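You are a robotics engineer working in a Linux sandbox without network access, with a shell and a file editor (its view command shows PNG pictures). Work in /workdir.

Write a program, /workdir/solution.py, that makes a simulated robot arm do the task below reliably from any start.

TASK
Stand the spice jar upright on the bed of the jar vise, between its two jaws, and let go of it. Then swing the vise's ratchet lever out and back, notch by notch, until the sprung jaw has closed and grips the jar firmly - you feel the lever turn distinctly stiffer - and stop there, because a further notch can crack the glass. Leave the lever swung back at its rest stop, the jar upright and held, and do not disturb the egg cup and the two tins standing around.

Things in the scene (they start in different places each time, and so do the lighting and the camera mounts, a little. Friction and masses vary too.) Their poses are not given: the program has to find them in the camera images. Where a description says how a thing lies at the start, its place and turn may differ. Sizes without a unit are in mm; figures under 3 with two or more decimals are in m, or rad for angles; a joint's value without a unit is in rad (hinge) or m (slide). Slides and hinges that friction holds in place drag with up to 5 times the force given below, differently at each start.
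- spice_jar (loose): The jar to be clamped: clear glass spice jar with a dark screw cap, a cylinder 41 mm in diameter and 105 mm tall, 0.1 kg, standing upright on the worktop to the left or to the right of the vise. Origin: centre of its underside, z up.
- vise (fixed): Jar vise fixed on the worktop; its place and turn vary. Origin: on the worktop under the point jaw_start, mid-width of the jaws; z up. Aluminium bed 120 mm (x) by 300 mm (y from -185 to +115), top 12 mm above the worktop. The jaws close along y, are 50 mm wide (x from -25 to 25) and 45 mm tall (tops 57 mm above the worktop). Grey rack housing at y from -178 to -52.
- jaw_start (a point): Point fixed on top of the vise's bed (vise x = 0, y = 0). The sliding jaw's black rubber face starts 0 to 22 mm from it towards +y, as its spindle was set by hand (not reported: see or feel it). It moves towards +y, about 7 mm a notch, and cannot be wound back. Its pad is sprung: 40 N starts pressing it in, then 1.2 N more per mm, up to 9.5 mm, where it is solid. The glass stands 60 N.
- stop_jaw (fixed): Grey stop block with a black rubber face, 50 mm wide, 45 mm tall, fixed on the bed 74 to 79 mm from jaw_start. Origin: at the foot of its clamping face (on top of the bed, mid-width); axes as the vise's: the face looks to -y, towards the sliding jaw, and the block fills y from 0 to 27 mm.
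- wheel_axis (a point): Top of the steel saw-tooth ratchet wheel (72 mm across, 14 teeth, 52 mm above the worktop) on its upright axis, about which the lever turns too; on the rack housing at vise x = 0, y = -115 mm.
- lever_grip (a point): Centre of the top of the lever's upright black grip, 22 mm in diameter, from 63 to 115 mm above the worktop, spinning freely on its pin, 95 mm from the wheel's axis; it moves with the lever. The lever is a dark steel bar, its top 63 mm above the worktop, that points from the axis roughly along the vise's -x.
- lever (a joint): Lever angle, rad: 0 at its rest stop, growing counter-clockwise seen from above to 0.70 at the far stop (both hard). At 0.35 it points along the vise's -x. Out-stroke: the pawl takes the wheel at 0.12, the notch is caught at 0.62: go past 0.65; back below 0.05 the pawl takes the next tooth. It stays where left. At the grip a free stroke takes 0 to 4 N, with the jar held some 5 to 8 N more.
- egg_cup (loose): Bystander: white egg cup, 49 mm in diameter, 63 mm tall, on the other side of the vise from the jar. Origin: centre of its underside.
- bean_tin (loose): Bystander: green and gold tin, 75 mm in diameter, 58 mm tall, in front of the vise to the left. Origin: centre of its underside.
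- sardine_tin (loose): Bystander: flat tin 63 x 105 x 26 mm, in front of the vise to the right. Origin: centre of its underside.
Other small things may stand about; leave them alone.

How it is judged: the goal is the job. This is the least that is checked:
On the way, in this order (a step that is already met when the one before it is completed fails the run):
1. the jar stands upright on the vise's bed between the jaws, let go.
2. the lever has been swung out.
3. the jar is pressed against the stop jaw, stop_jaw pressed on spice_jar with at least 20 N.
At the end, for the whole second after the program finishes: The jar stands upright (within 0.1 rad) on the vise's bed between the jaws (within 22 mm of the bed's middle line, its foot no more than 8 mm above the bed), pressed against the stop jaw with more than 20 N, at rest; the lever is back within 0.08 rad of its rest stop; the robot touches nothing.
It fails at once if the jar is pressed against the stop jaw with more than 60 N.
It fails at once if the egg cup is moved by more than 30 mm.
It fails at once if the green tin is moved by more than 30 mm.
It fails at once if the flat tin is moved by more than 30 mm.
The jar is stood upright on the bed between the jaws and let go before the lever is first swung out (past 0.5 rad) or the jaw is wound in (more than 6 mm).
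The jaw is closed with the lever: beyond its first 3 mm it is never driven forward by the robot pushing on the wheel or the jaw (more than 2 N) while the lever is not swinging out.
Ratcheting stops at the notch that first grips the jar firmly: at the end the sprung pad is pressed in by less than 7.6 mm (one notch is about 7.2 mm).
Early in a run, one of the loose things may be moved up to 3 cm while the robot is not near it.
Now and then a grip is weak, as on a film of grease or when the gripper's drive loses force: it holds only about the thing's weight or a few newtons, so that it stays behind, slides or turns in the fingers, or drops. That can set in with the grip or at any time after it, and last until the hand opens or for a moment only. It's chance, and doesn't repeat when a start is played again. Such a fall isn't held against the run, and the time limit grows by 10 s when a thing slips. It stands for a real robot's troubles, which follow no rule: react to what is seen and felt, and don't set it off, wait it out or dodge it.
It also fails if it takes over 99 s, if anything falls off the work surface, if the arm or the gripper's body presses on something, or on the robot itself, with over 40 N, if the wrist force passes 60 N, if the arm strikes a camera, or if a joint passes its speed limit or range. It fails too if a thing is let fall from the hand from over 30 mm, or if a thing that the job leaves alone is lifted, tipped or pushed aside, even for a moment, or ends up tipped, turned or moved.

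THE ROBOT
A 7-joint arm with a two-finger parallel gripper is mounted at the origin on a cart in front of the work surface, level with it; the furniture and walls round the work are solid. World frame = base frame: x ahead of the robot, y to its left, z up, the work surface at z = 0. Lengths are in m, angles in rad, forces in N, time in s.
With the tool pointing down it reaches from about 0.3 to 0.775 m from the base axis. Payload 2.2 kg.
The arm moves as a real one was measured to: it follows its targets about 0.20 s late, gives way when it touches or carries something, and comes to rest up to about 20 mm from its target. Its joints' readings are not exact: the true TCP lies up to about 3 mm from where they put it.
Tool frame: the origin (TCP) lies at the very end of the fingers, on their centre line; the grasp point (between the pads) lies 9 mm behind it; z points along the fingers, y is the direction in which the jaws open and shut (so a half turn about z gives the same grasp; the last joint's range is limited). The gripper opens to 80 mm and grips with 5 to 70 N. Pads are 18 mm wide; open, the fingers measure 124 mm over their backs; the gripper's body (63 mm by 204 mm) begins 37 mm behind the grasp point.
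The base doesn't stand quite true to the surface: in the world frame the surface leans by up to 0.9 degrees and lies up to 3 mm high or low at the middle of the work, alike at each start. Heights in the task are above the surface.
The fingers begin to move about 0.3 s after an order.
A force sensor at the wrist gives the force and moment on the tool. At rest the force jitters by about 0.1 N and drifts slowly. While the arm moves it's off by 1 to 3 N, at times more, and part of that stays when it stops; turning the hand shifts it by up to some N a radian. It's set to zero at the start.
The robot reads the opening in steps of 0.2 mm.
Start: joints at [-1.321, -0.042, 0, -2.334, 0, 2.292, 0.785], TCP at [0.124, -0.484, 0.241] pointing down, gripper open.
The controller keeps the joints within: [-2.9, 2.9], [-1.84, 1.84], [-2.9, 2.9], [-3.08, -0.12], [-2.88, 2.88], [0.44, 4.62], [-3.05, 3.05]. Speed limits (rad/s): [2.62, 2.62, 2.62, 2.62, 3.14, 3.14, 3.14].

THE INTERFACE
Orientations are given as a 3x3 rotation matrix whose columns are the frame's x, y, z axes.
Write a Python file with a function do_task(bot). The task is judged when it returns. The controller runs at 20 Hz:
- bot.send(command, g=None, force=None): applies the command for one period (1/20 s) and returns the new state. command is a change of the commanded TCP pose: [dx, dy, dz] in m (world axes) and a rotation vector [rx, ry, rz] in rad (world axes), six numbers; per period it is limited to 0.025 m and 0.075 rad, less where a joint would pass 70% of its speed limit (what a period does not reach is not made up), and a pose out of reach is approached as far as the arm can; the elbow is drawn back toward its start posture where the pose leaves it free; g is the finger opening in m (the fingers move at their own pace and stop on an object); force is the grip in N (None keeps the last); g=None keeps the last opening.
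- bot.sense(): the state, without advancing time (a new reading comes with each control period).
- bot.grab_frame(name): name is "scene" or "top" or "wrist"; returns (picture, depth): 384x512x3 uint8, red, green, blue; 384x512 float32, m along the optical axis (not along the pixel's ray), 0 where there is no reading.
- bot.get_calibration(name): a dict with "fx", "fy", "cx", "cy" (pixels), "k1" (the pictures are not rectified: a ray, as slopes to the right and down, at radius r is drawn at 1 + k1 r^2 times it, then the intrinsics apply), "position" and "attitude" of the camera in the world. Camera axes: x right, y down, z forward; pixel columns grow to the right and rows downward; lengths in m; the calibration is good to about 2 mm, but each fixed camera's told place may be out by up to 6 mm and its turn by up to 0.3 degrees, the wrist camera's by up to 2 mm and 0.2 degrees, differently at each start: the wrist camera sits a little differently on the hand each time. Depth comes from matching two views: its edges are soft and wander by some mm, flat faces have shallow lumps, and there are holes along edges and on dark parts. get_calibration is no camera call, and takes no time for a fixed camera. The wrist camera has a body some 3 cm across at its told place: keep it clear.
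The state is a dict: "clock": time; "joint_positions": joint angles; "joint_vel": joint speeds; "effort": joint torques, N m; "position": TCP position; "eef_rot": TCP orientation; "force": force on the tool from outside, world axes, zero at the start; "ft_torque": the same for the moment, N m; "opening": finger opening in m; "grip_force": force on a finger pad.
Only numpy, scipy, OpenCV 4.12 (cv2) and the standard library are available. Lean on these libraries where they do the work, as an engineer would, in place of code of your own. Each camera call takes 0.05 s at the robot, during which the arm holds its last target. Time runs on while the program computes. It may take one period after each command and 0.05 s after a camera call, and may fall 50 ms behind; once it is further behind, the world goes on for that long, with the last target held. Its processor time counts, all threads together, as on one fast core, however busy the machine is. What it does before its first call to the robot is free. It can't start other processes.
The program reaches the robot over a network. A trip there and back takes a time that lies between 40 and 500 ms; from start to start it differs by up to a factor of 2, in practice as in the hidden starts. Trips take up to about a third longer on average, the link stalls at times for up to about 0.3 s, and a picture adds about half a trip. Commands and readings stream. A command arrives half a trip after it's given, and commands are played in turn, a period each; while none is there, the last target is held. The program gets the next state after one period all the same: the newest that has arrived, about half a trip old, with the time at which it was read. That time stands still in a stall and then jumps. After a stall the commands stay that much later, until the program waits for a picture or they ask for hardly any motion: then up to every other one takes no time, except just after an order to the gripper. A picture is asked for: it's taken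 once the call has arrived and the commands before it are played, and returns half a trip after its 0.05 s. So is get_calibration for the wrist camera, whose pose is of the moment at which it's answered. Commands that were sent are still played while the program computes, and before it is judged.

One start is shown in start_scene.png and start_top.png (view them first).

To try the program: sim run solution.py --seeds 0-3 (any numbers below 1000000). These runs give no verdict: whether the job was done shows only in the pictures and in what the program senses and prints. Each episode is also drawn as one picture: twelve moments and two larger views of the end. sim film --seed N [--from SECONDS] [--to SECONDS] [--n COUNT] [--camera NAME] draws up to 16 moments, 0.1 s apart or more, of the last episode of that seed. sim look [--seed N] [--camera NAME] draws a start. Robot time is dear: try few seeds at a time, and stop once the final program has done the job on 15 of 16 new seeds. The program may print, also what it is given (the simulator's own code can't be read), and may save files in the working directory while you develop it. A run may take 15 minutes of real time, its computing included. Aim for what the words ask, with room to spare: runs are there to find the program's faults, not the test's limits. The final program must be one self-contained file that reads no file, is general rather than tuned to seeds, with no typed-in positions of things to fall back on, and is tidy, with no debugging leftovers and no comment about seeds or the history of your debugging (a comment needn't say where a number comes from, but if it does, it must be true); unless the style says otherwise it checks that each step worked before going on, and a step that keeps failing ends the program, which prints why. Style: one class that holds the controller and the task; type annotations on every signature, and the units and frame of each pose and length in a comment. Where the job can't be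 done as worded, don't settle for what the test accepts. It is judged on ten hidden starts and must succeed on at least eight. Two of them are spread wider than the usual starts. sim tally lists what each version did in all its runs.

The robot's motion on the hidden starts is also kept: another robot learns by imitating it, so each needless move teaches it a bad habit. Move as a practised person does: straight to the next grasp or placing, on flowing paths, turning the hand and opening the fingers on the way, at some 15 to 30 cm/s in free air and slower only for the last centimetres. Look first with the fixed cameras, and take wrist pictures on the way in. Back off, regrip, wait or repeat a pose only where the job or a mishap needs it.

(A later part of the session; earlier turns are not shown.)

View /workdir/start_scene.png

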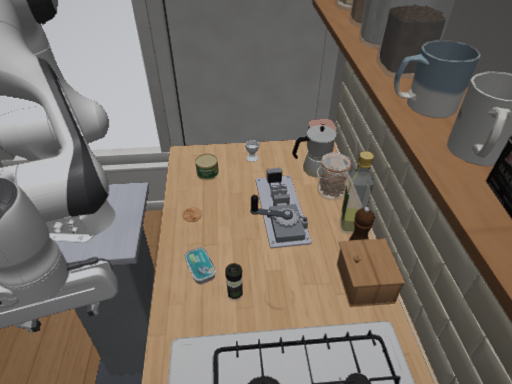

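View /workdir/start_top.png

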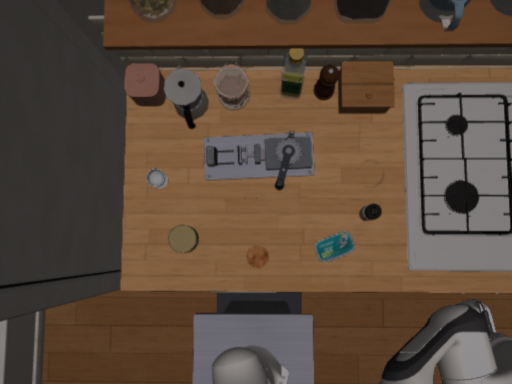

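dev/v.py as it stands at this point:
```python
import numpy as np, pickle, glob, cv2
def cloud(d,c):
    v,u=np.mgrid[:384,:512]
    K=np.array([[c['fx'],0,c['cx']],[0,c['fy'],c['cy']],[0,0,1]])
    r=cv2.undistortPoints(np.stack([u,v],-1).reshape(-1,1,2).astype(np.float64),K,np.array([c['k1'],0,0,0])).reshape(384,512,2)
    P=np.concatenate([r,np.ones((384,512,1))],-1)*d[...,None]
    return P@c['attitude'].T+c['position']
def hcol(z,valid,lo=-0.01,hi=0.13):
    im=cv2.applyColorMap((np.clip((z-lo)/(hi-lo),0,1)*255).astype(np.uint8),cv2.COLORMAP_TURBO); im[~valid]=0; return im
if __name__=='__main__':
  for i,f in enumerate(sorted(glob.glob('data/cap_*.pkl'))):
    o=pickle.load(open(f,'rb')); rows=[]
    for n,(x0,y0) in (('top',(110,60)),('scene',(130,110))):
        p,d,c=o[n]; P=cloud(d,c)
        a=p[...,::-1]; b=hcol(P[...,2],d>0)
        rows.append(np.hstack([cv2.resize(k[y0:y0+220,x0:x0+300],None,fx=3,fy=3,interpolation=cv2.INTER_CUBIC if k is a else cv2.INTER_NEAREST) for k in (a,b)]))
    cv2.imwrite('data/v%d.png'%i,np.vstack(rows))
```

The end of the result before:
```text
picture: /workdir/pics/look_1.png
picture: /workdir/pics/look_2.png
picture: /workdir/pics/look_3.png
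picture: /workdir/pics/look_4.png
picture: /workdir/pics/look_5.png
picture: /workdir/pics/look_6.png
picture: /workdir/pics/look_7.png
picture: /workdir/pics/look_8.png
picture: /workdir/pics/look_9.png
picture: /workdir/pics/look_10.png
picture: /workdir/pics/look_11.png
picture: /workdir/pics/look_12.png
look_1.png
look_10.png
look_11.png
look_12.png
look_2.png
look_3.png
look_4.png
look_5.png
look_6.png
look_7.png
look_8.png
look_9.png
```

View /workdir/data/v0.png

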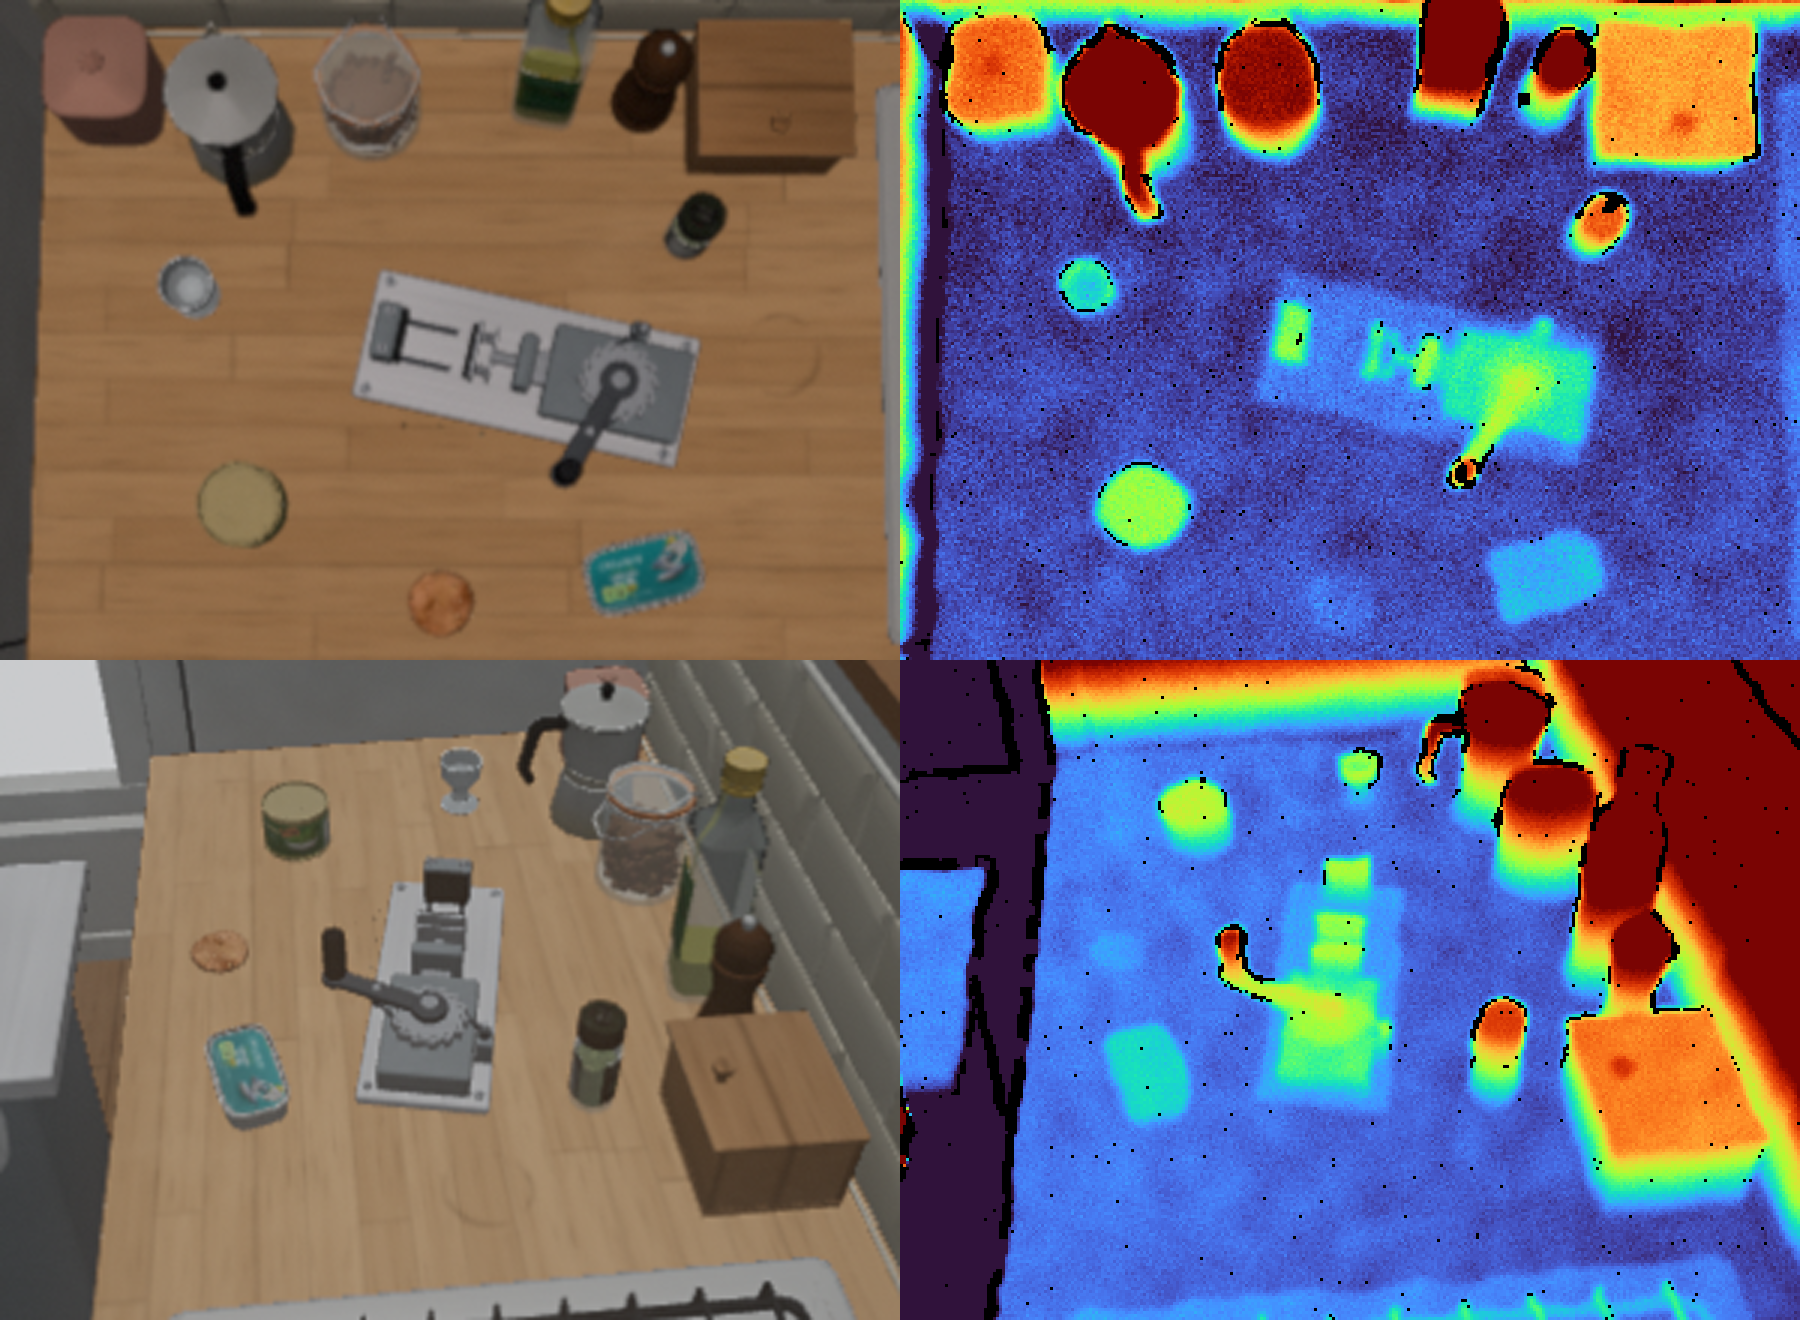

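```bash
cd /workdir; python3 -c "
import cv2,numpy as np
ims=[cv2.imread('pics/look_%d.png'%i) for i in range(1,13)]
print(ims[0].shape)
s=ims[0].shape[1]/512
ims=[cv2.resize(i[int(30*s):int(310*s),int(90*s):int(440*s)],(490,392)) for i in ims]
cv2.imwrite('data/m.png',np.vstack([np.hstack(ims[i:i+4]) for i in (0,4,8)]))"
```

View /workdir/data/m.png

```text
(384, 512, 3)
```

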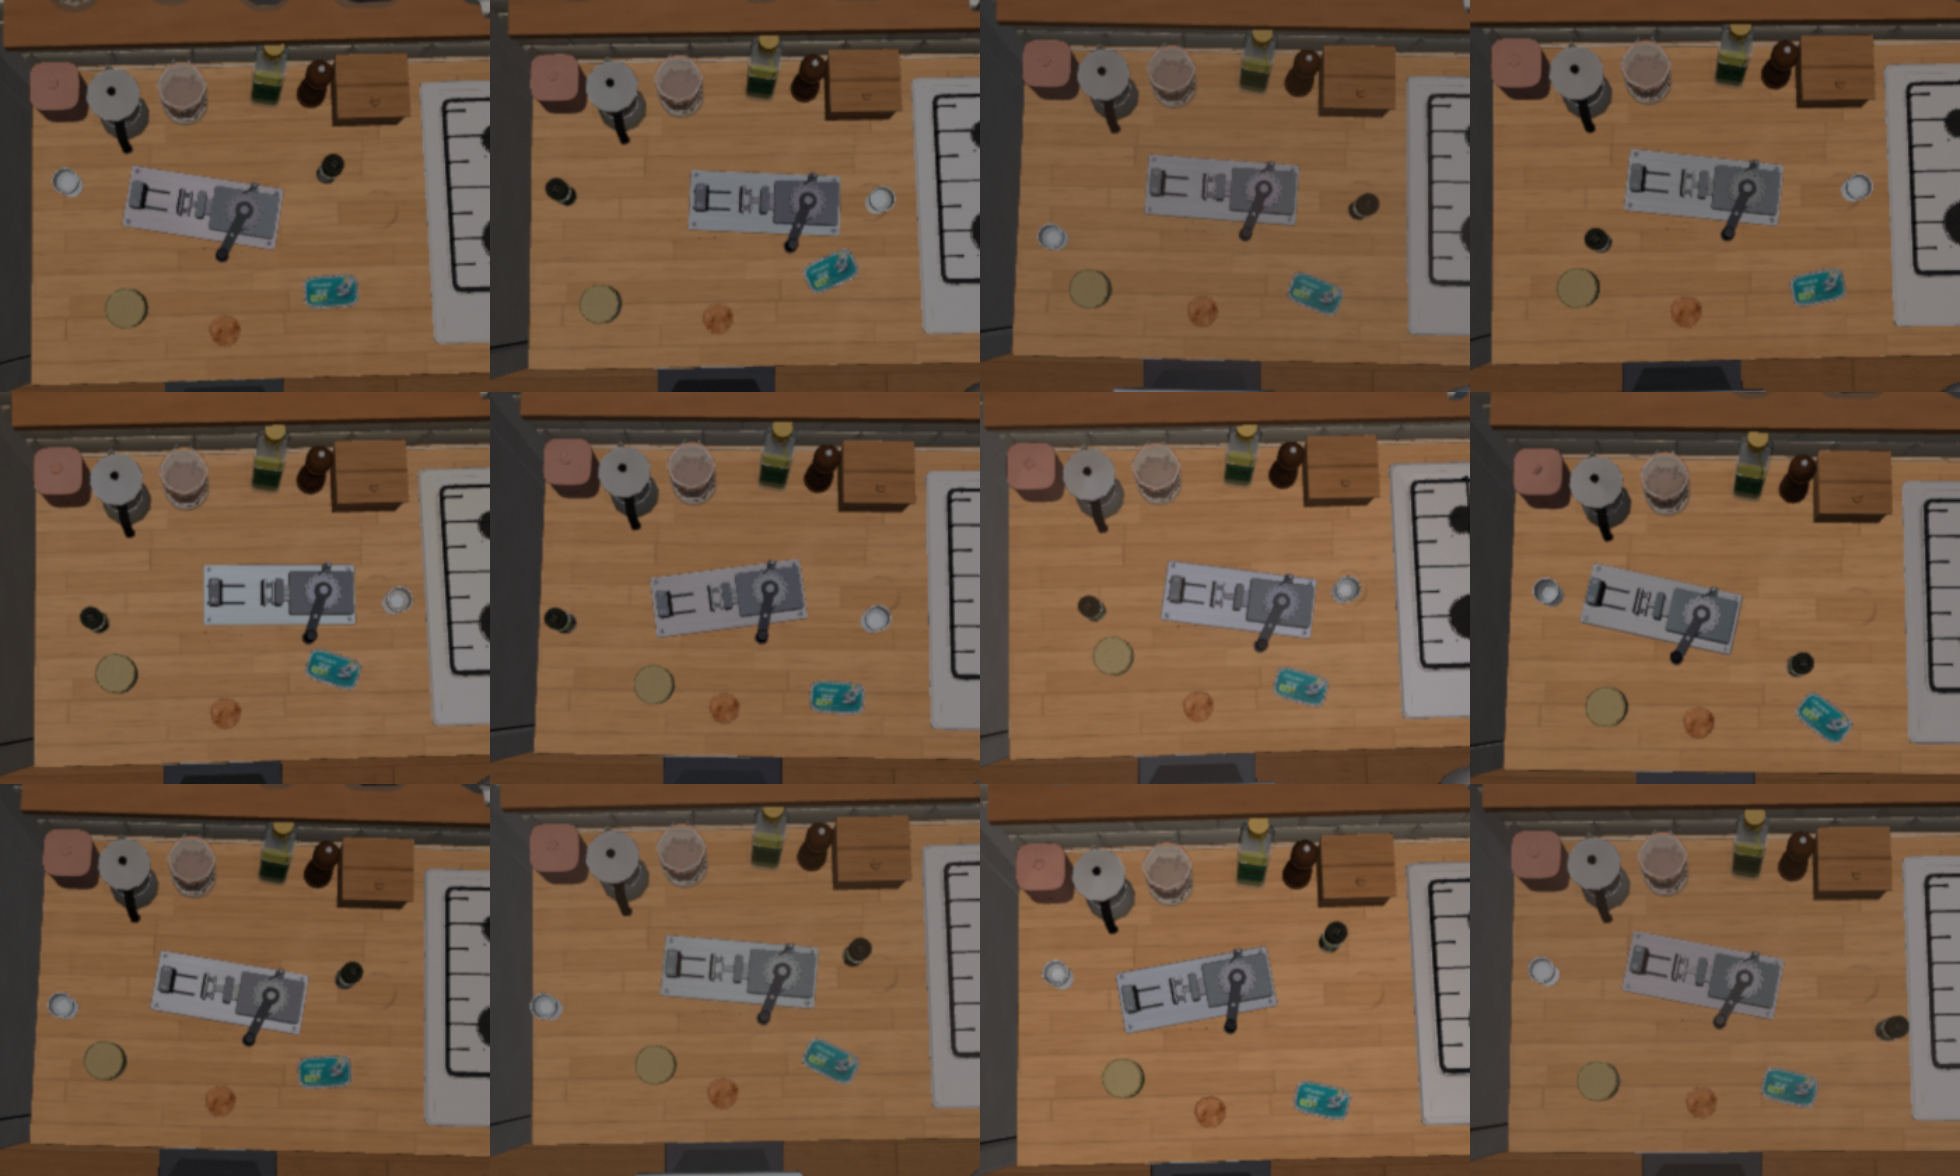

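```bash
cd /workdir; cat > dev/g.py <<'E'
import numpy as np, pickle, glob, cv2, sys
sys.path.insert(0,'dev')
from v import *
acc=[];accc=[]
for i,f in enumerate(sorted(glob.glob('data/cap_*.pkl'))):
    o=pickle.load(open(f,'rb'))
    for n in ('scene','top'):
        p,d,c=o[n]; P=cloud(d,c)
        m=(d>0)&(P[...,0]>0.3)&(P[...,0]<0.75)&(abs(P[...,1])<0.35)&(abs(P[...,2])<0.025)
        Q=P[m]; w=np.ones(len(Q),bool)
        for t in (0.015,0.008,0.005,0.005):
            A=np.c_[Q[:,0]-0.5,Q[:,1],np.ones(len(Q))]; k=np.linalg.lstsq(A[w],Q[w,2],rcond=None)[0]; w=abs(A@k-Q[:,2])<t
        print(i,n,k.round(4),(A@k-Q[:,2])[w].std().round(4))
    hsv=cv2.cvtColor(p,cv2.COLOR_RGB2HSV)
    m=((hsv[...,1]<70)&(hsv[...,2]>90)&(abs(P[...,1])<0.25)&(P[...,0]>0.35)&(P[...,0]<0.68)).astype(np.uint8)
    nl,lab,st,_=cv2.connectedComponentsWithStats(m); j=1+st[1:,4].argmax()
    R=cloud(np.ones_like(d),c)-c['position']; zb=k[2]+0.012
    B=c['position']+R*((zb-c['position'][2])/R[...,2:])
    r=cv2.minAreaRect(B[lab==j][:,:2].astype(np.float32)); print(r)
    ang=np.radians(r[2]); 
    if r[1][0]>r[1][1]: ang-=np.pi/2
    cs,sn=np.cos(ang),np.sin(ang); Rv=np.array([[cs,-sn],[sn,cs]])
    org=np.array(r[0])+Rv@[0,0.035]; print(org,ang)
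    h=P[...,2]-(k[0]*(P[...,0]-.5)+k[1]*P[...,1]+k[2])
    L=(P[...,:2]-org)@Rv
    acc.append(np.c_[L[d>0],h[d>0]])
    if i==0:
        p,d,c=o['scene'];P2=cloud(d,c)[d>0]
        W=np.vstack([P[o['top'][1]>0],P2])
        g=np.full((260,320),-1.0); ix=((1.0-W[:,0])/0.005).astype(int); iy=((0.7-W[:,1])/0.005).astype(int)
        ok=(ix>=0)&(ix<260)&(iy>=0)&(iy<320); np.maximum.at(g,(ix[ok],iy[ok]),W[ok,2])
        cv2.imwrite('data/world.png',cv2.resize(hcol(g,g>-1,0,0.7),None,fx=4,fy=4,interpolation=0))
        for x in np.arange(0.6,0.86,0.02):
            s=(abs(W[:,0]-x)<0.01)&(abs(W[:,1])<0.3)&(W[:,2]>0.3); print(round(x,2),s.sum(),W[s,2].min() if s.any() else None)
        for y in np.arange(0.3,0.46,0.01):
            s=(abs(W[:,1]-y)<0.005)&(abs(W[:,0]-0.45)<0.15)&(W[:,2]>0.1); print('y',round(y,2),s.sum(),(W[s,2].min(),W[s,2].max()) if s.any() else None)
A=np.vstack(acc)
np.set_printoptions(linewidth=250)
xs=np.arange(-105,71,7)
print('    ',xs)
for y in range(120,-195,-6):
    row=[]
    for x in xs:
        s=(abs(A[:,0]*1e3-x)<3.5)&(abs(A[:,1]*1e3-y)<3); row.append(int(round(np.median(A[s,2])*1e3)) if s.any() else -1)
    print('%4d'%y,' '.join('%4d'%r for r in row))
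E
python3 dev/g.py
```

View /workdir/data/world.png

```text
0 scene [-0.0178  0.0046  0.0081] 0.0021
0 top [-0.0127  0.0014 -0.0005] 0.0025
((0.5197325348854065, -0.08764012157917023), (0.30004167556762695, 0.12211054563522339), 77.6845932006836)
[ 0.52719779 -0.05344553] -0.2149443973705678
0.6 0 None
0.62 0 None
0.64 0 None
0.66 0 None
0.68 1527 0.5169258218557139
0.7 4656 0.46553859713596546
0.72 8185 0.4049860425482875
0.74 5544 0.3385324199520434
0.76 2122 0.30343229982586073
0.78 882 0.40613290051950907
0.8 73 0.38895778782677015
0.82 55 0.34703884470030216
0.84 2442 0.3000009609336578
y 0.3 0 None
y 0.31 0 None
y 0.32 0 None
y 0.33 0 None
y 0.34 0 None
y 0.35 0 None
y 0.36 10 (np.float64(0.14065650665145835), np.float64(0.49481165936613347))
y 0.37 11572 (np.float64(0.10004433628859832), np.float64(0.6519521254844627))
y 0.38 15585 (np.float64(0.10000135426144774), np.float64(0.6518626403307682))
y 0.39 20 (np.float64(0.11324921136407673), np.float64(0.43679910615302037))
y 0.4 0 None
y 0.41 0 None
y 0.42 0 None
y 0.43 0 None
y 0.44 0 None
y 0.45 0 None
y 0.46 0 None
1 scene [-0.0114 -0.002  -0.0059] 0.0021
1 top [-0.0122 -0.0041  0.0018] 0.0025
((0.5953367352485657, -0.0182340145111084), (0.12461285293102264, 0.2992347776889801), 2.2048354148864746)
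[0.59399021 0.01674007] 0.03848163745434418
2 scene [-0.0112  0.0052  0.0028] 0.0021
2 top [-0.0116  0.0039  0.0079] 0.0026
((0.5419644713401794, -0.01096750795841217), (0.29818642139434814, 0.12276051193475723), 79.66851806640625)
[0.54824147 0.02346502] -0.18031837635152104
3 scene [-0.0126  0.0041  0.0028] 0.0021
3 top [-0.0159  0.0042  0.0003] 0.0025
((0.5579783320426941, 0.05027919262647629), (0.118703693151474, 0.23012590408325195), 11.247376441955566)
[0.55115174 0.08460699] 0.19630375112336954
     [-105  -98  -91  -84  -77  -70  -63  -56  -49  -42  -35  -28  -21  -14   -7    0    7   14   21   28   35   42   49   56   63   70]
 120   -1   -1   -1   -3    0   -1    1    0    0    0    2    2    1    1   -1    0   -1   -2   -3   -2   -1   -1   -1    1    2   -1
 114   -1   -3   -3   -2   -3    1    1    4    6    3    3    4    3    3    4    5    3    1    0    2    0    2    1    1    0    0
 108   -1    0   -2   -2   -1    0    2    8   12    8    9   11   14   13   15   12   14    8   14   12    9    8    8    7    2   -1
 102   -2   -3    0    1    0    2    3   10   13   11   11   16   31   35   32   32   34   30   34   25   14   10   12    7    1    0
  96    1    0    0    0    0    1    3    7   11   11   12   19   48   49   50   49   50   51   47   33   15   12   11    7    1    0
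  90    0    1   -1    0    1    2    2    8    9   10   10   25   56   57   56   55   55   56   48   31   16   12   10    5    1   -1
  84    0    0    0    0    1    0    4    9    9   12   11   23   54   56   55   54   56   54   47   22   13   12   11    7    0    1
  78    0    0    1   -1    1   -1    2    9   13   12   11   17   39   44   45   42   47   46   36   21   14   11   10    8    3    0
  72    0    0    0    0    1    0    4    8   13   12   14   15   19   21   24   22   20   22   21   17   13   13   10    9    3    0
  66    0    0    0    2   -1    0    2    9   10   11   13   15   13   14   14   13   12   13   14   10   11   13   11    8    4    0
  60   -1   -1   -1   -1    1    0    3   10   12   13   13   14   14   16   15   12   13   15   13   13   13   12   12    9    4    0
  54    0    0   -1    1    1    0    5   11   12   12   13   14   14   14   15   13   12   13   12   12   13   13   12    8    4    0
  48   -1    1   -1    1    1    0    2   10   12   11   12   14   12   15   12   14   14   15   12   12   12   13   11    9    3    1
  42    0    0    2    1    0    1    3    9   12   13   10   10   13   13   13   15   14   10   12   12   12   12   12    7    2    0
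  36   -1    1    2    1    0    0    2    9   12   10   10   10   11   12   11   13   10   11   12   12   12   13   11    8    4    1
  30   -1    1    1    0   -1   -1    3   11   11   10    9   11   11   13   10   10   11   10   11   11   12   12   12    8    0    0
  24    0    0    0    0    0   -1    0    9   11   11    9   11   13   13   16   13   15   13   13   13   11   12   13    9    3    2
  18    0    0   -1    1    0    0    3    8   12   11   11   13   17   16   18   19   20   15   19   15   11   11   12    8    4    1
  12    0   -1   -1    0    0    0    2   10   12   11    9   13   33   17   38   21   31   15   16   12   12   13   12    9    4    3
   6    1   -1    0    0    1    1    3    9   10   11   12   12   27   32   29   27   21   27   22   16   11   13   12   10    3    1
   0    1   -1    1    1   -1    2    4   11   12   11   11   15   29   33   24   19   25   31   22   14   14   11   13    8    5    1
  -6    0    1    0    2    1    1    6   10   13   11   12   15   27   33   29   29   30   28   19   13   12   12   12    8    6    3
 -12   -1    1    1    2    1    3    5   11   11   11   11   10   15   18   23   21   22   16   15   12   12   12   13    9    3    1
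 -18    0   -1    2    1    2    0    6   11   11   11   11   12   15   14   22   29   20   17   16   14   12   13   11    8    4    2
 -24   -1    1    1    1    1    1    5   12   11   10   10   16   23   35   43   42   39   33   24   17   14   13   11    9    4    2
 -30   -2   -1    0    0    1    0    5   13   12   10   11   19   40   51   54   51   52   48   38   19   15   12   13    9    1    2
 -36   -2    0   -1    0   -1    0    1   10   10   11   11   15   42   51   51   50   49   47   37   23   15   12   11    9    3    1
 -42   -2   -2   -1    0   -1   -1    3    8   10    9   11   11   20   40   42   42   39   38   30   16   13   12   12    9    3   -1
 -48   -1   -2   -3   -2   -1    0    2    9   11   11   12   14   20   30   34   36   32   26   19   15   14   11   11    7    2    0
 -54   -1   -2   -3   -2   -3   -3    1    8   10   15   17   24   32   36   40   36   36   33   26   22   18   17   13    9    0    1
 -60   -3   -1   -3    0   -1    0    3    8   11   24   32   36   39   41   43   41   42   41   37   33   32   21   14    7    1    1
 -66    0   -2   -1   -2   -1   -1    1    8   13   25   34   37   39   41   43   43   41   43   40   38   34   22   12    7    0   -1
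 -72    1    2    9    3    3    1    4    9   12   26   38   39   39   39   41   40   42   38   39   37   35   26   13    8    1   -2
 -78    3   40   68   59   14    2    2    8   14   25   36   36   36   35   40   41   40   38   38   39   33   17   12    5    1    0
 -84    5   78  110   99   63   27   17   14   16   32   35   36   39   40   42   42   43   42   39   39   32   23   12    7    0    0
 -90    2   76   95   96   35   59   50   37   34   36   40   41   43   47   45   48   48   47   43   41   35   25   13    7    2   -1
 -96    3   15   44    2   63   54   59   57   55   52   51   49   50   47   51   51   50   50   46   42   38   26   14    7    1    1
-102    1    2    8   10   16   42   49   56   60   58   56   56   56   53   55   57   54   52   47   43   37   25   14    7    3    0
-108   -1    2    1    1    4    4   17   36   52   59   61   60   62   60   62   63   60   53   50   45   37   23   15    6    1    1
-114    2    0    2   -2   -1    2    6   15   26   47   57   57   61   63   65   65   61   56   50   47   41   28   13    7    2    1
-120    2    2    1    0   -1    0    9   13   21   37   49   50   57   60   64   65   62   55   49   45   41   36   30   16    4    1
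-126    1    1    2    0    0    1    7   14   20   37   47   51   52   55   61   60   59   54   50   44   39   40   40   23   10    2
-132    2    2    0    0    0    0    7   13   19   38   45   49   51   54   58   59   58   52   49   46   39   36   37   27    7    1
-138    0    2    1    1    1    2    7   12   16   35   39   46   49   51   53   55   53   51   50   45   39   29   23   23    5    0
-144    1    0   -1    1    1    2    3   11   13   28   42   42   43   47   48   52   52   48   47   44   36   27   16   12    4    0
-150    1    1   -1   -1   -1    0    1   10   13   23   37   38   40   41   44   42   44   44   42   41   39   27   17   11    4    1
-156   -1    0    0    0    1    0    1    8   11   23   38   40   38   38   39   40   42   42   41   41   37   32   16   11    5    0
-162    1    1   -1    0   -2   -2    1    7   11   23   38   41   39   40   37   40   43   41   42   41   39   30   18   11    3    2
-168   -2   -1    0   -1   -2   -1    1    8   13   24   38   39   38   39   39   37   43   40   42   41   39   30   17   10    4    3
-174   -1   -1    1   -1    0   -2    2    8   12   23   34   37   36   35   32   36   38   38   39   38   36   27   15   10    3    2
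-180    0    1   -1    0    0   -1    0    7   11   18   27   25   26   29   20   28   28   24   28   30   29   19   16    9    3    1
-186    0    1    1    0   -1    0    0    7    6   12   14   14   18   18   10   13   11   13   14   15   12    9    8    5    2   -1
-192    2    1    0    0    1    0    1    3    4    5    6    5    5    7    6    6    6    5    5    2    1    3    1    2    0    0
```

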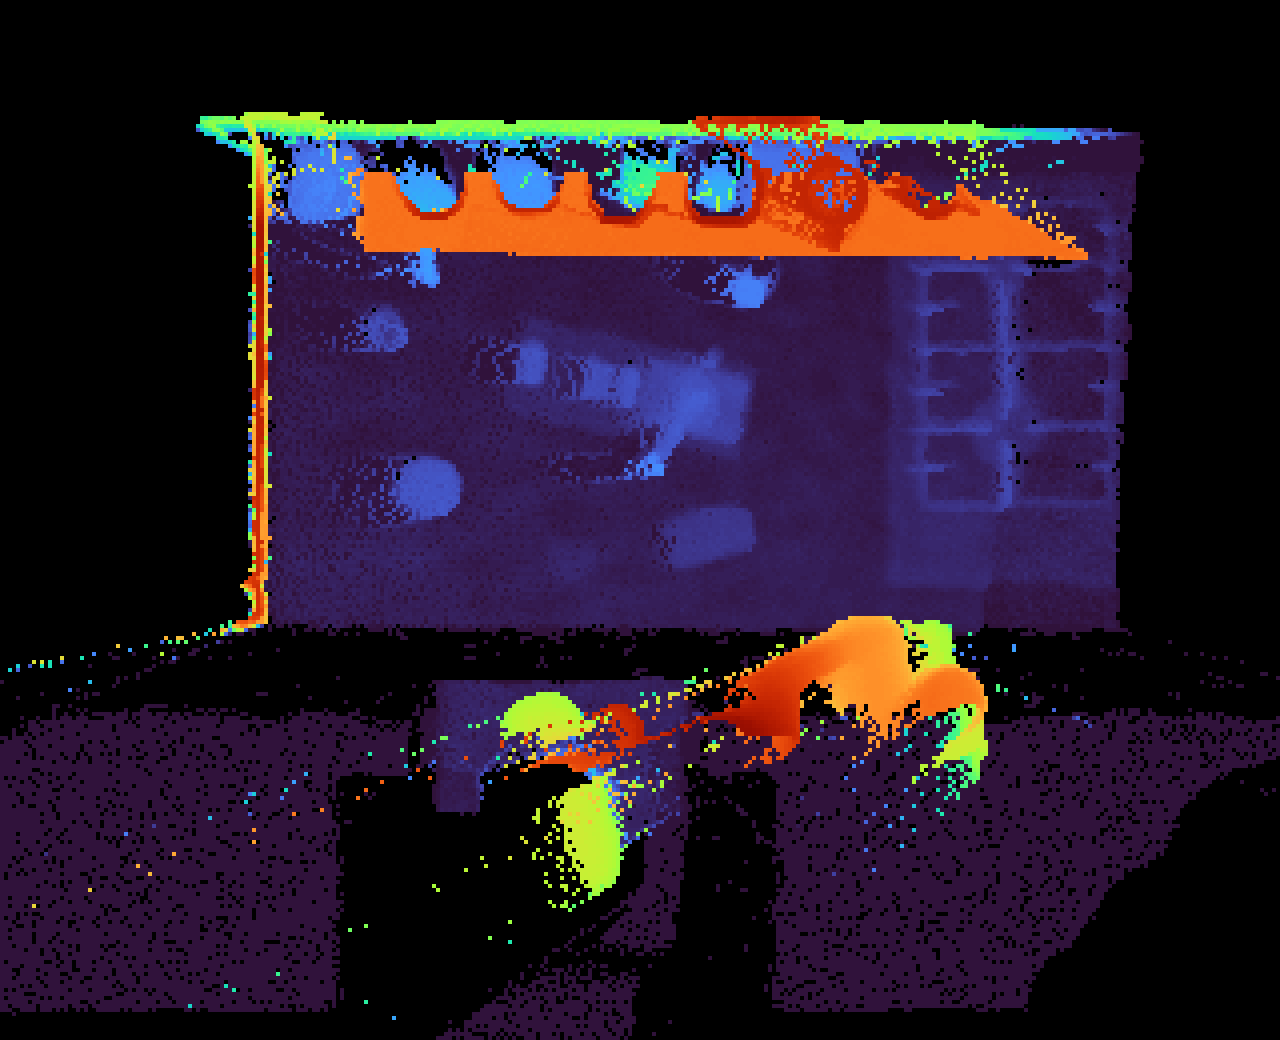

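```bash
cd /workdir; cat > dev/rec.py <<'E'
import numpy as np, pickle, time
class Rec:
    """Wraps the robot and records everything it says."""
    def __init__(s,bot): s.b=bot; s.log=[]; s.frames=[]; s.cals=[]; s.marks=[]
    def send(s,c,g=None,force=None):
        r=s.b.send(c,g,force); s.log.append((np.array(c,float),g,force,r)); return r
    def sense(s): return s.b.sense()
    def grab_frame(s,n):
        a=s.b.sense(); r=s.b.grab_frame(n); s.frames.append(dict(name=n,pic=r[0],depth=r[1],before=a,after=s.b.sense(),i=len(s.log),cal=None if n=='wrist' else s.b.get_calibration(n))); return r
    def get_calibration(s,n):
        r=s.b.get_calibration(n); s.cals.append((n,r,s.b.sense(),len(s.frames))); return r
    def mark(s,m): s.marks.append((m,len(s.log)))
    def save(s,tag,extra=None):
        f='/workdir/data/%s_%d.pkl'%(tag,int(time.time()*1000)%10**9)
        pickle.dump(dict(log=s.log,frames=s.frames,cals=s.cals,marks=s.marks,extra=extra),open(f,'wb')); print('saved',f)
E
cat > dev/ex1.py <<'E'
import sys; sys.path.insert(0,'/workdir/dev')
import numpy as np, cv2
from scipy.spatial.transform import Rotation as Rot
from rec import Rec
from v import cloud
def down(y): return Rot.from_euler('z',y).as_matrix()@np.diag([1.,-1,-1])
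def do_task(bot):
    b=Rec(bot)
    try: run(b)
    finally: b.save('ex1')
def run(b):
    b.get_calibration('wrist')
    b.grab_frame('scene')
    p,d=b.grab_frame('top'); c=b.get_calibration('top'); P=cloud(d,c)
    m=(d>0)&(P[...,0]>0.3)&(P[...,0]<0.75)&(abs(P[...,1])<0.35)&(abs(P[...,2])<0.025)
    Q=P[m]; w=np.ones(len(Q),bool); A=np.c_[Q[:,0]-0.5,Q[:,1],np.ones(len(Q))]
    for t in (0.015,0.008,0.005): k=np.linalg.lstsq(A[w],Q[w,2],rcond=None)[0]; w=abs(A@k-Q[:,2])<t
    h=P[...,2]-(k[0]*(P[...,0]-.5)+k[1]*P[...,1]+k[2])
    hsv=cv2.cvtColor(p,cv2.COLOR_RGB2HSV)
    m=((hsv[...,1]<70)&(hsv[...,2]>90)&(abs(P[...,1])<0.25)&(P[...,0]>0.35)&(P[...,0]<0.68)).astype(np.uint8)
    nl,lab,st,_=cv2.connectedComponentsWithStats(m); j=1+st[1:,4].argmax()
    R=cloud(np.ones_like(d),c)-c['position']; B=c['position']+R*((k[2]+0.012-c['position'][2])/R[...,2:])
    r=cv2.minAreaRect(B[lab==j][:,:2].astype(np.float32)); ang=np.radians(r[2])-(np.pi/2 if r[1][0]>r[1][1] else 0)
    Rv=Rot.from_euler('z',ang).as_matrix(); org=np.r_[r[0],0]+Rv@[0,0.035,0]
    m=((d>0)&(h>0.095)&(h<0.115)&(P[...,0]>0.35)&(P[...,0]<0.67)&(abs(P[...,1])<0.35)&(hsv[...,2]<70)).astype(np.uint8)
    nl,lab,st,_=cv2.connectedComponentsWithStats(m); j=1+st[1:,4].argmax(); jar=P[lab==j].mean(0); jar[2]=0
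    print(org,ang,jar)
    s=b.sense(); S=dict(p=s['position'].copy(),R=s['eef_rot'].copy(),off=np.zeros(3))
    def go(p,R,T,g=None,f=None):
        dp=p-S['p']; dr=Rot.from_matrix(R@S['R'].T).as_rotvec(); u=np.linspace(0,1,int(T*20)+1); u=u**3*(10-15*u+6*u*u)
        for du in np.diff(u): b.send(np.r_[dp,dr]*du,g,f)
        S['p']=p.copy();S['R']=R
    def wait(T,g=None,f=None):
        for _ in range(int(T*20)): b.send(np.zeros(6),g,f)
    def fix(n=2):
        for _ in range(n):
            s=b.sense(); e=S['p']-s['position']; er=Rot.from_matrix(S['R']@s['eef_rot'].T).as_rotvec(); print('err',(e*1e3).round(1),er.round(3),s['force'].round(1))
            for _ in range(4): b.send(np.r_[e,er]/4)
            wait(0.7)
    def pic():
        p,d=b.grab_frame('wrist'); c=b.get_calibration('wrist'); return cloud(d,c),d
    Z=np.array([0,0,1.])
    b.mark('fly'); go(jar+Z*0.16,down(0),3.0); b.grab_frame('wrist'); wait(1); fix(2); P,d=pic()
    m=(d>0)&(np.linalg.norm(P[...,:2]-jar[:2],axis=-1)<0.04)&(P[...,2]>0.097)&(P[...,2]<0.115); j2=np.r_[cv2.minEnclosingCircle(P[m][:,:2].astype(np.float32))[0],0]; print('jar',j2,P[m].mean(0))
    b.mark('desc'); go(j2+Z*0.08,down(0),1.2); wait(0.7); fix(2); pic(); b.mark('close'); wait(1.5,0.0,30); pic()
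    b.mark('lift'); go(j2+Z*0.19,down(0),1.2); wait(0.5)
    t=org+Rv@[0,0.049,0]; b.mark('carry'); go(t+Z*0.17,down(ang),2.0); wait(0.7); fix(2); pic()
    b.mark('lower'); go(t+Z*0.105,down(ang),1.2); wait(0.7); fix(1); pic(); f0=b.sense()['force'][2]
    b.mark('touch')
    for _ in range(60):
        s=b.send([0,0,-0.001,0,0,0]); S['p'][2]-=0.001
        if s['force'][2]-f0>4: break
    wait(0.5); b.mark('open'); wait(1.2,0.06); go(t+Z*0.16,down(ang),1.0); wait(0.5); pic()
    def gp(a): return org+Rv@[-0.095*np.cos(a-0.35),-0.115-0.095*np.sin(a-0.35),0]
    b.mark('tolever'); go(gp(0)+Z*0.15,down(ang),1.5); wait(0.7); fix(2); P,d=pic()
    m=(d>0)&(np.linalg.norm(P[...,:2]-gp(0)[:2],axis=-1)<0.03)&(P[...,2]>0.105)&(P[...,2]<0.125); g2=np.r_[cv2.minEnclosingCircle(P[m][:,:2].astype(np.float32))[0],0]; print('grip',g2,gp(0))
    org+=g2-gp(0)
    go(gp(0)+Z*0.087,down(ang),1.0); wait(0.7); fix(2); pic(); b.mark('closelever'); wait(1.5,0.0,30); pic()
    f0=b.sense()['force']; a=0; tv=-Rv[:,1]
    for n in range(6):
        b.mark('out')
        while a<1.1:
            a+=0.025; q=gp(a)+Z*0.087; s=b.send(np.r_[q-S['p'],0,0,0]); S['p']=q
            if (f0-s['force'])@tv>13: break
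        wait(0.6); pic(); b.mark('back')
        while a>-0.4:
            a-=0.025; q=gp(a)+Z*0.087; s=b.send(np.r_[q-S['p'],0,0,0]); S['p']=q
            if (f0-s['force'])@tv<-8: break
        wait(0.6); pic(); b.grab_frame('scene')
E
sim run dev/ex1.py --seeds 0
```

```text
seed 0: ran (74.11 s, 0.18 s of it while the program computed)
  peaks (forces smoothed over 0.04 s; joint_speed as a share of its limit): {'wrist_N': 23.02, 'joint_speed': 0.24}
  printed:
    [ 0.52684853 -0.05334724  0.        ] -0.2147043133982971 [ 0.6370476  -0.23226056  0.        ]
    err [4.2 0.9 3.5] [0.008 0.006 0.011] [-7.3 -3.5 -0.3]
    err [ 0.8 -0.  -1.5] [0.002 0.001 0.   ] [-7.6 -3.7 -0.1]
    jar [ 0.63954717 -0.25425172  0.        ] [ 0.64322617 -0.25137235  0.10659293]
    err [ 2.6 -1.5 -1.8] [-0.01  -0.02  -0.001] [-7.6 -3.7  0.3]
    err [-1.2  0.3 -0.5] [-0.001 -0.002 -0.   ] [-7.6 -3.7  0.1]
    err [-7.5  2.5  8.2] [-0.003 -0.009 -0.018] [-6.9 -2.4 -1.5]
    err [ 0.1 -0.2 -0.6] [ 0.002 -0.    -0.   ] [-6.9 -2.9 -2.1]
    err [ 6.2  0.2 -4.3] [0.002 0.004 0.   ] [-6.6 -2.2 -1.6]
    err [-6.4 -1.   0.9] [ 0.008 -0.004  0.02 ] [-6.9 -2.   0. ]
    err [ 0.3  1.4 -0. ] [ 0.005 -0.002 -0.003] [-7.  -2.6 -0.2]
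    grip [ 0.41606364 -0.12002324  0.        ] [ 0.42209584 -0.114866    0.        ]
    err [ 5.6 -2.6 -4.2] [-0.003  0.008 -0.002] [-6.4 -2.2  0.3]
    err [ 2.  -1.  -1.5] [-0.004  0.006 -0.   ] [-7.4 -2.3  0.3]
    saved /workdir/data/ex1_213730750.pkl
seed 0 drawn, picture: /workdir/pics/film_5_0.png
1 run
```

View /workdir/pics/film_5_0.png

```bash
cd /workdir; cat > dev/show.py <<'E'
import sys,pickle,numpy as np,cv2
sys.path.insert(0,'dev')
from v import *
o=pickle.load(open(sys.argv[1],'rb'))
cal={n:c for nm,c,s,n in o['cals'] if nm=='wrist'}
ims=[]
for i,f in enumerate(o['frames']):
    if f['name']=='wrist' and i+1 in cal:
        P=cloud(f['depth'],cal[i+1]); ims.append(np.hstack([f['pic'][...,::-1],hcol(P[...,2],f['depth']>0)]))
cv2.imwrite('data/w.png',np.vstack([np.hstack(ims[i:i+2]) for i in (0,2,4,6)]))
from scipy.spatial.transform import Rotation as Rot
for nm,c,s,n in o['cals']:
    if nm=='wrist': print((s['eef_rot'].T@(c['position']-s['position'])*1e3).round(2),Rot.from_matrix(s['eef_rot'].T@c['attitude']).as_rotvec().round(4))
for f in o['frames'][:8]: print(f['name'],f['before']['clock'],f['after']['clock'])
E
python3 dev/show.py data/ex1_*.pkl
```

View /workdir/data/w.png

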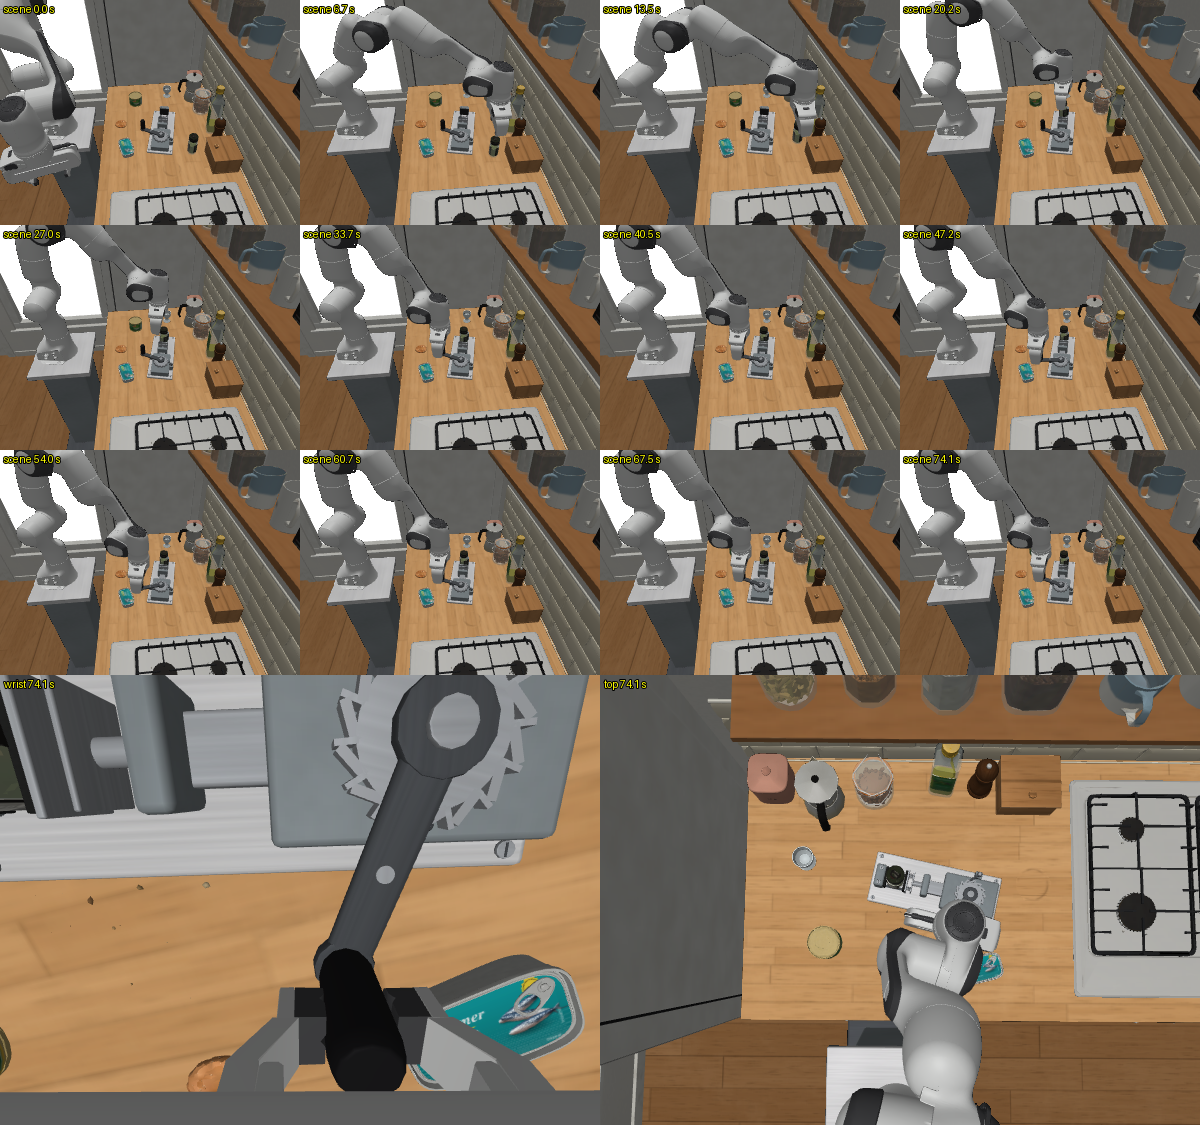

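```text
[ 68.07 -17.01 -92.82] [-0.2545 -0.2532  1.5558]
[ 68.07 -17.01 -92.82] [-0.2545 -0.2532  1.5558]
[ 68.07 -17.01 -92.82] [-0.2545 -0.2532  1.5558]
[ 68.07 -17.01 -92.82] [-0.2545 -0.2532  1.5558]
[ 68.07 -17.01 -92.82] [-0.2545 -0.2531  1.5558]
[ 68.07 -17.01 -92.82] [-0.2545 -0.2531  1.5558]
[ 68.07 -17.01 -92.82] [-0.2545 -0.2532  1.5558]
[ 68.07 -17.01 -92.82] [-0.2545 -0.2532  1.5558]
[ 68.07 -17.01 -92.82] [-0.2545 -0.2531  1.5558]
[ 68.07 -17.01 -92.82] [-0.2545 -0.2532  1.5558]
[ 68.07 -17.01 -92.82] [-0.2545 -0.2532  1.5558]
[ 68.07 -17.01 -92.82] [-0.2545 -0.2532  1.5558]
[ 68.07 -17.01 -92.82] [-0.2545 -0.2531  1.5558]
[ 68.07 -17.01 -92.82] [-0.2545 -0.2531  1.5558]
[ 68.07 -17.01 -92.82] [-0.2545 -0.2532  1.5558]
[ 68.07 -17.01 -92.82] [-0.2545 -0.2531  1.5558]
[ 68.07 -17.01 -92.82] [-0.2545 -0.2531  1.5558]
[ 68.07 -17.01 -92.82] [-0.2545 -0.2532  1.5558]
[ 68.07 -17.01 -92.82] [-0.2545 -0.2532  1.5558]
[ 68.07 -17.01 -92.82] [-0.2545 -0.2531  1.5558]
[ 68.07 -16.99 -92.82] [-0.2545 -0.2531  1.5557]
[ 68.07 -17.01 -92.82] [-0.2545 -0.2532  1.5558]
scene 0.0333 0.175
top 0.175 0.325
wrist 3.425 3.5667
wrist 6.3667 6.5167
wrist 10.275 10.4417
wrist 12.0 12.15
wrist 18.4167 18.6
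wrist 21.4667 21.625
```

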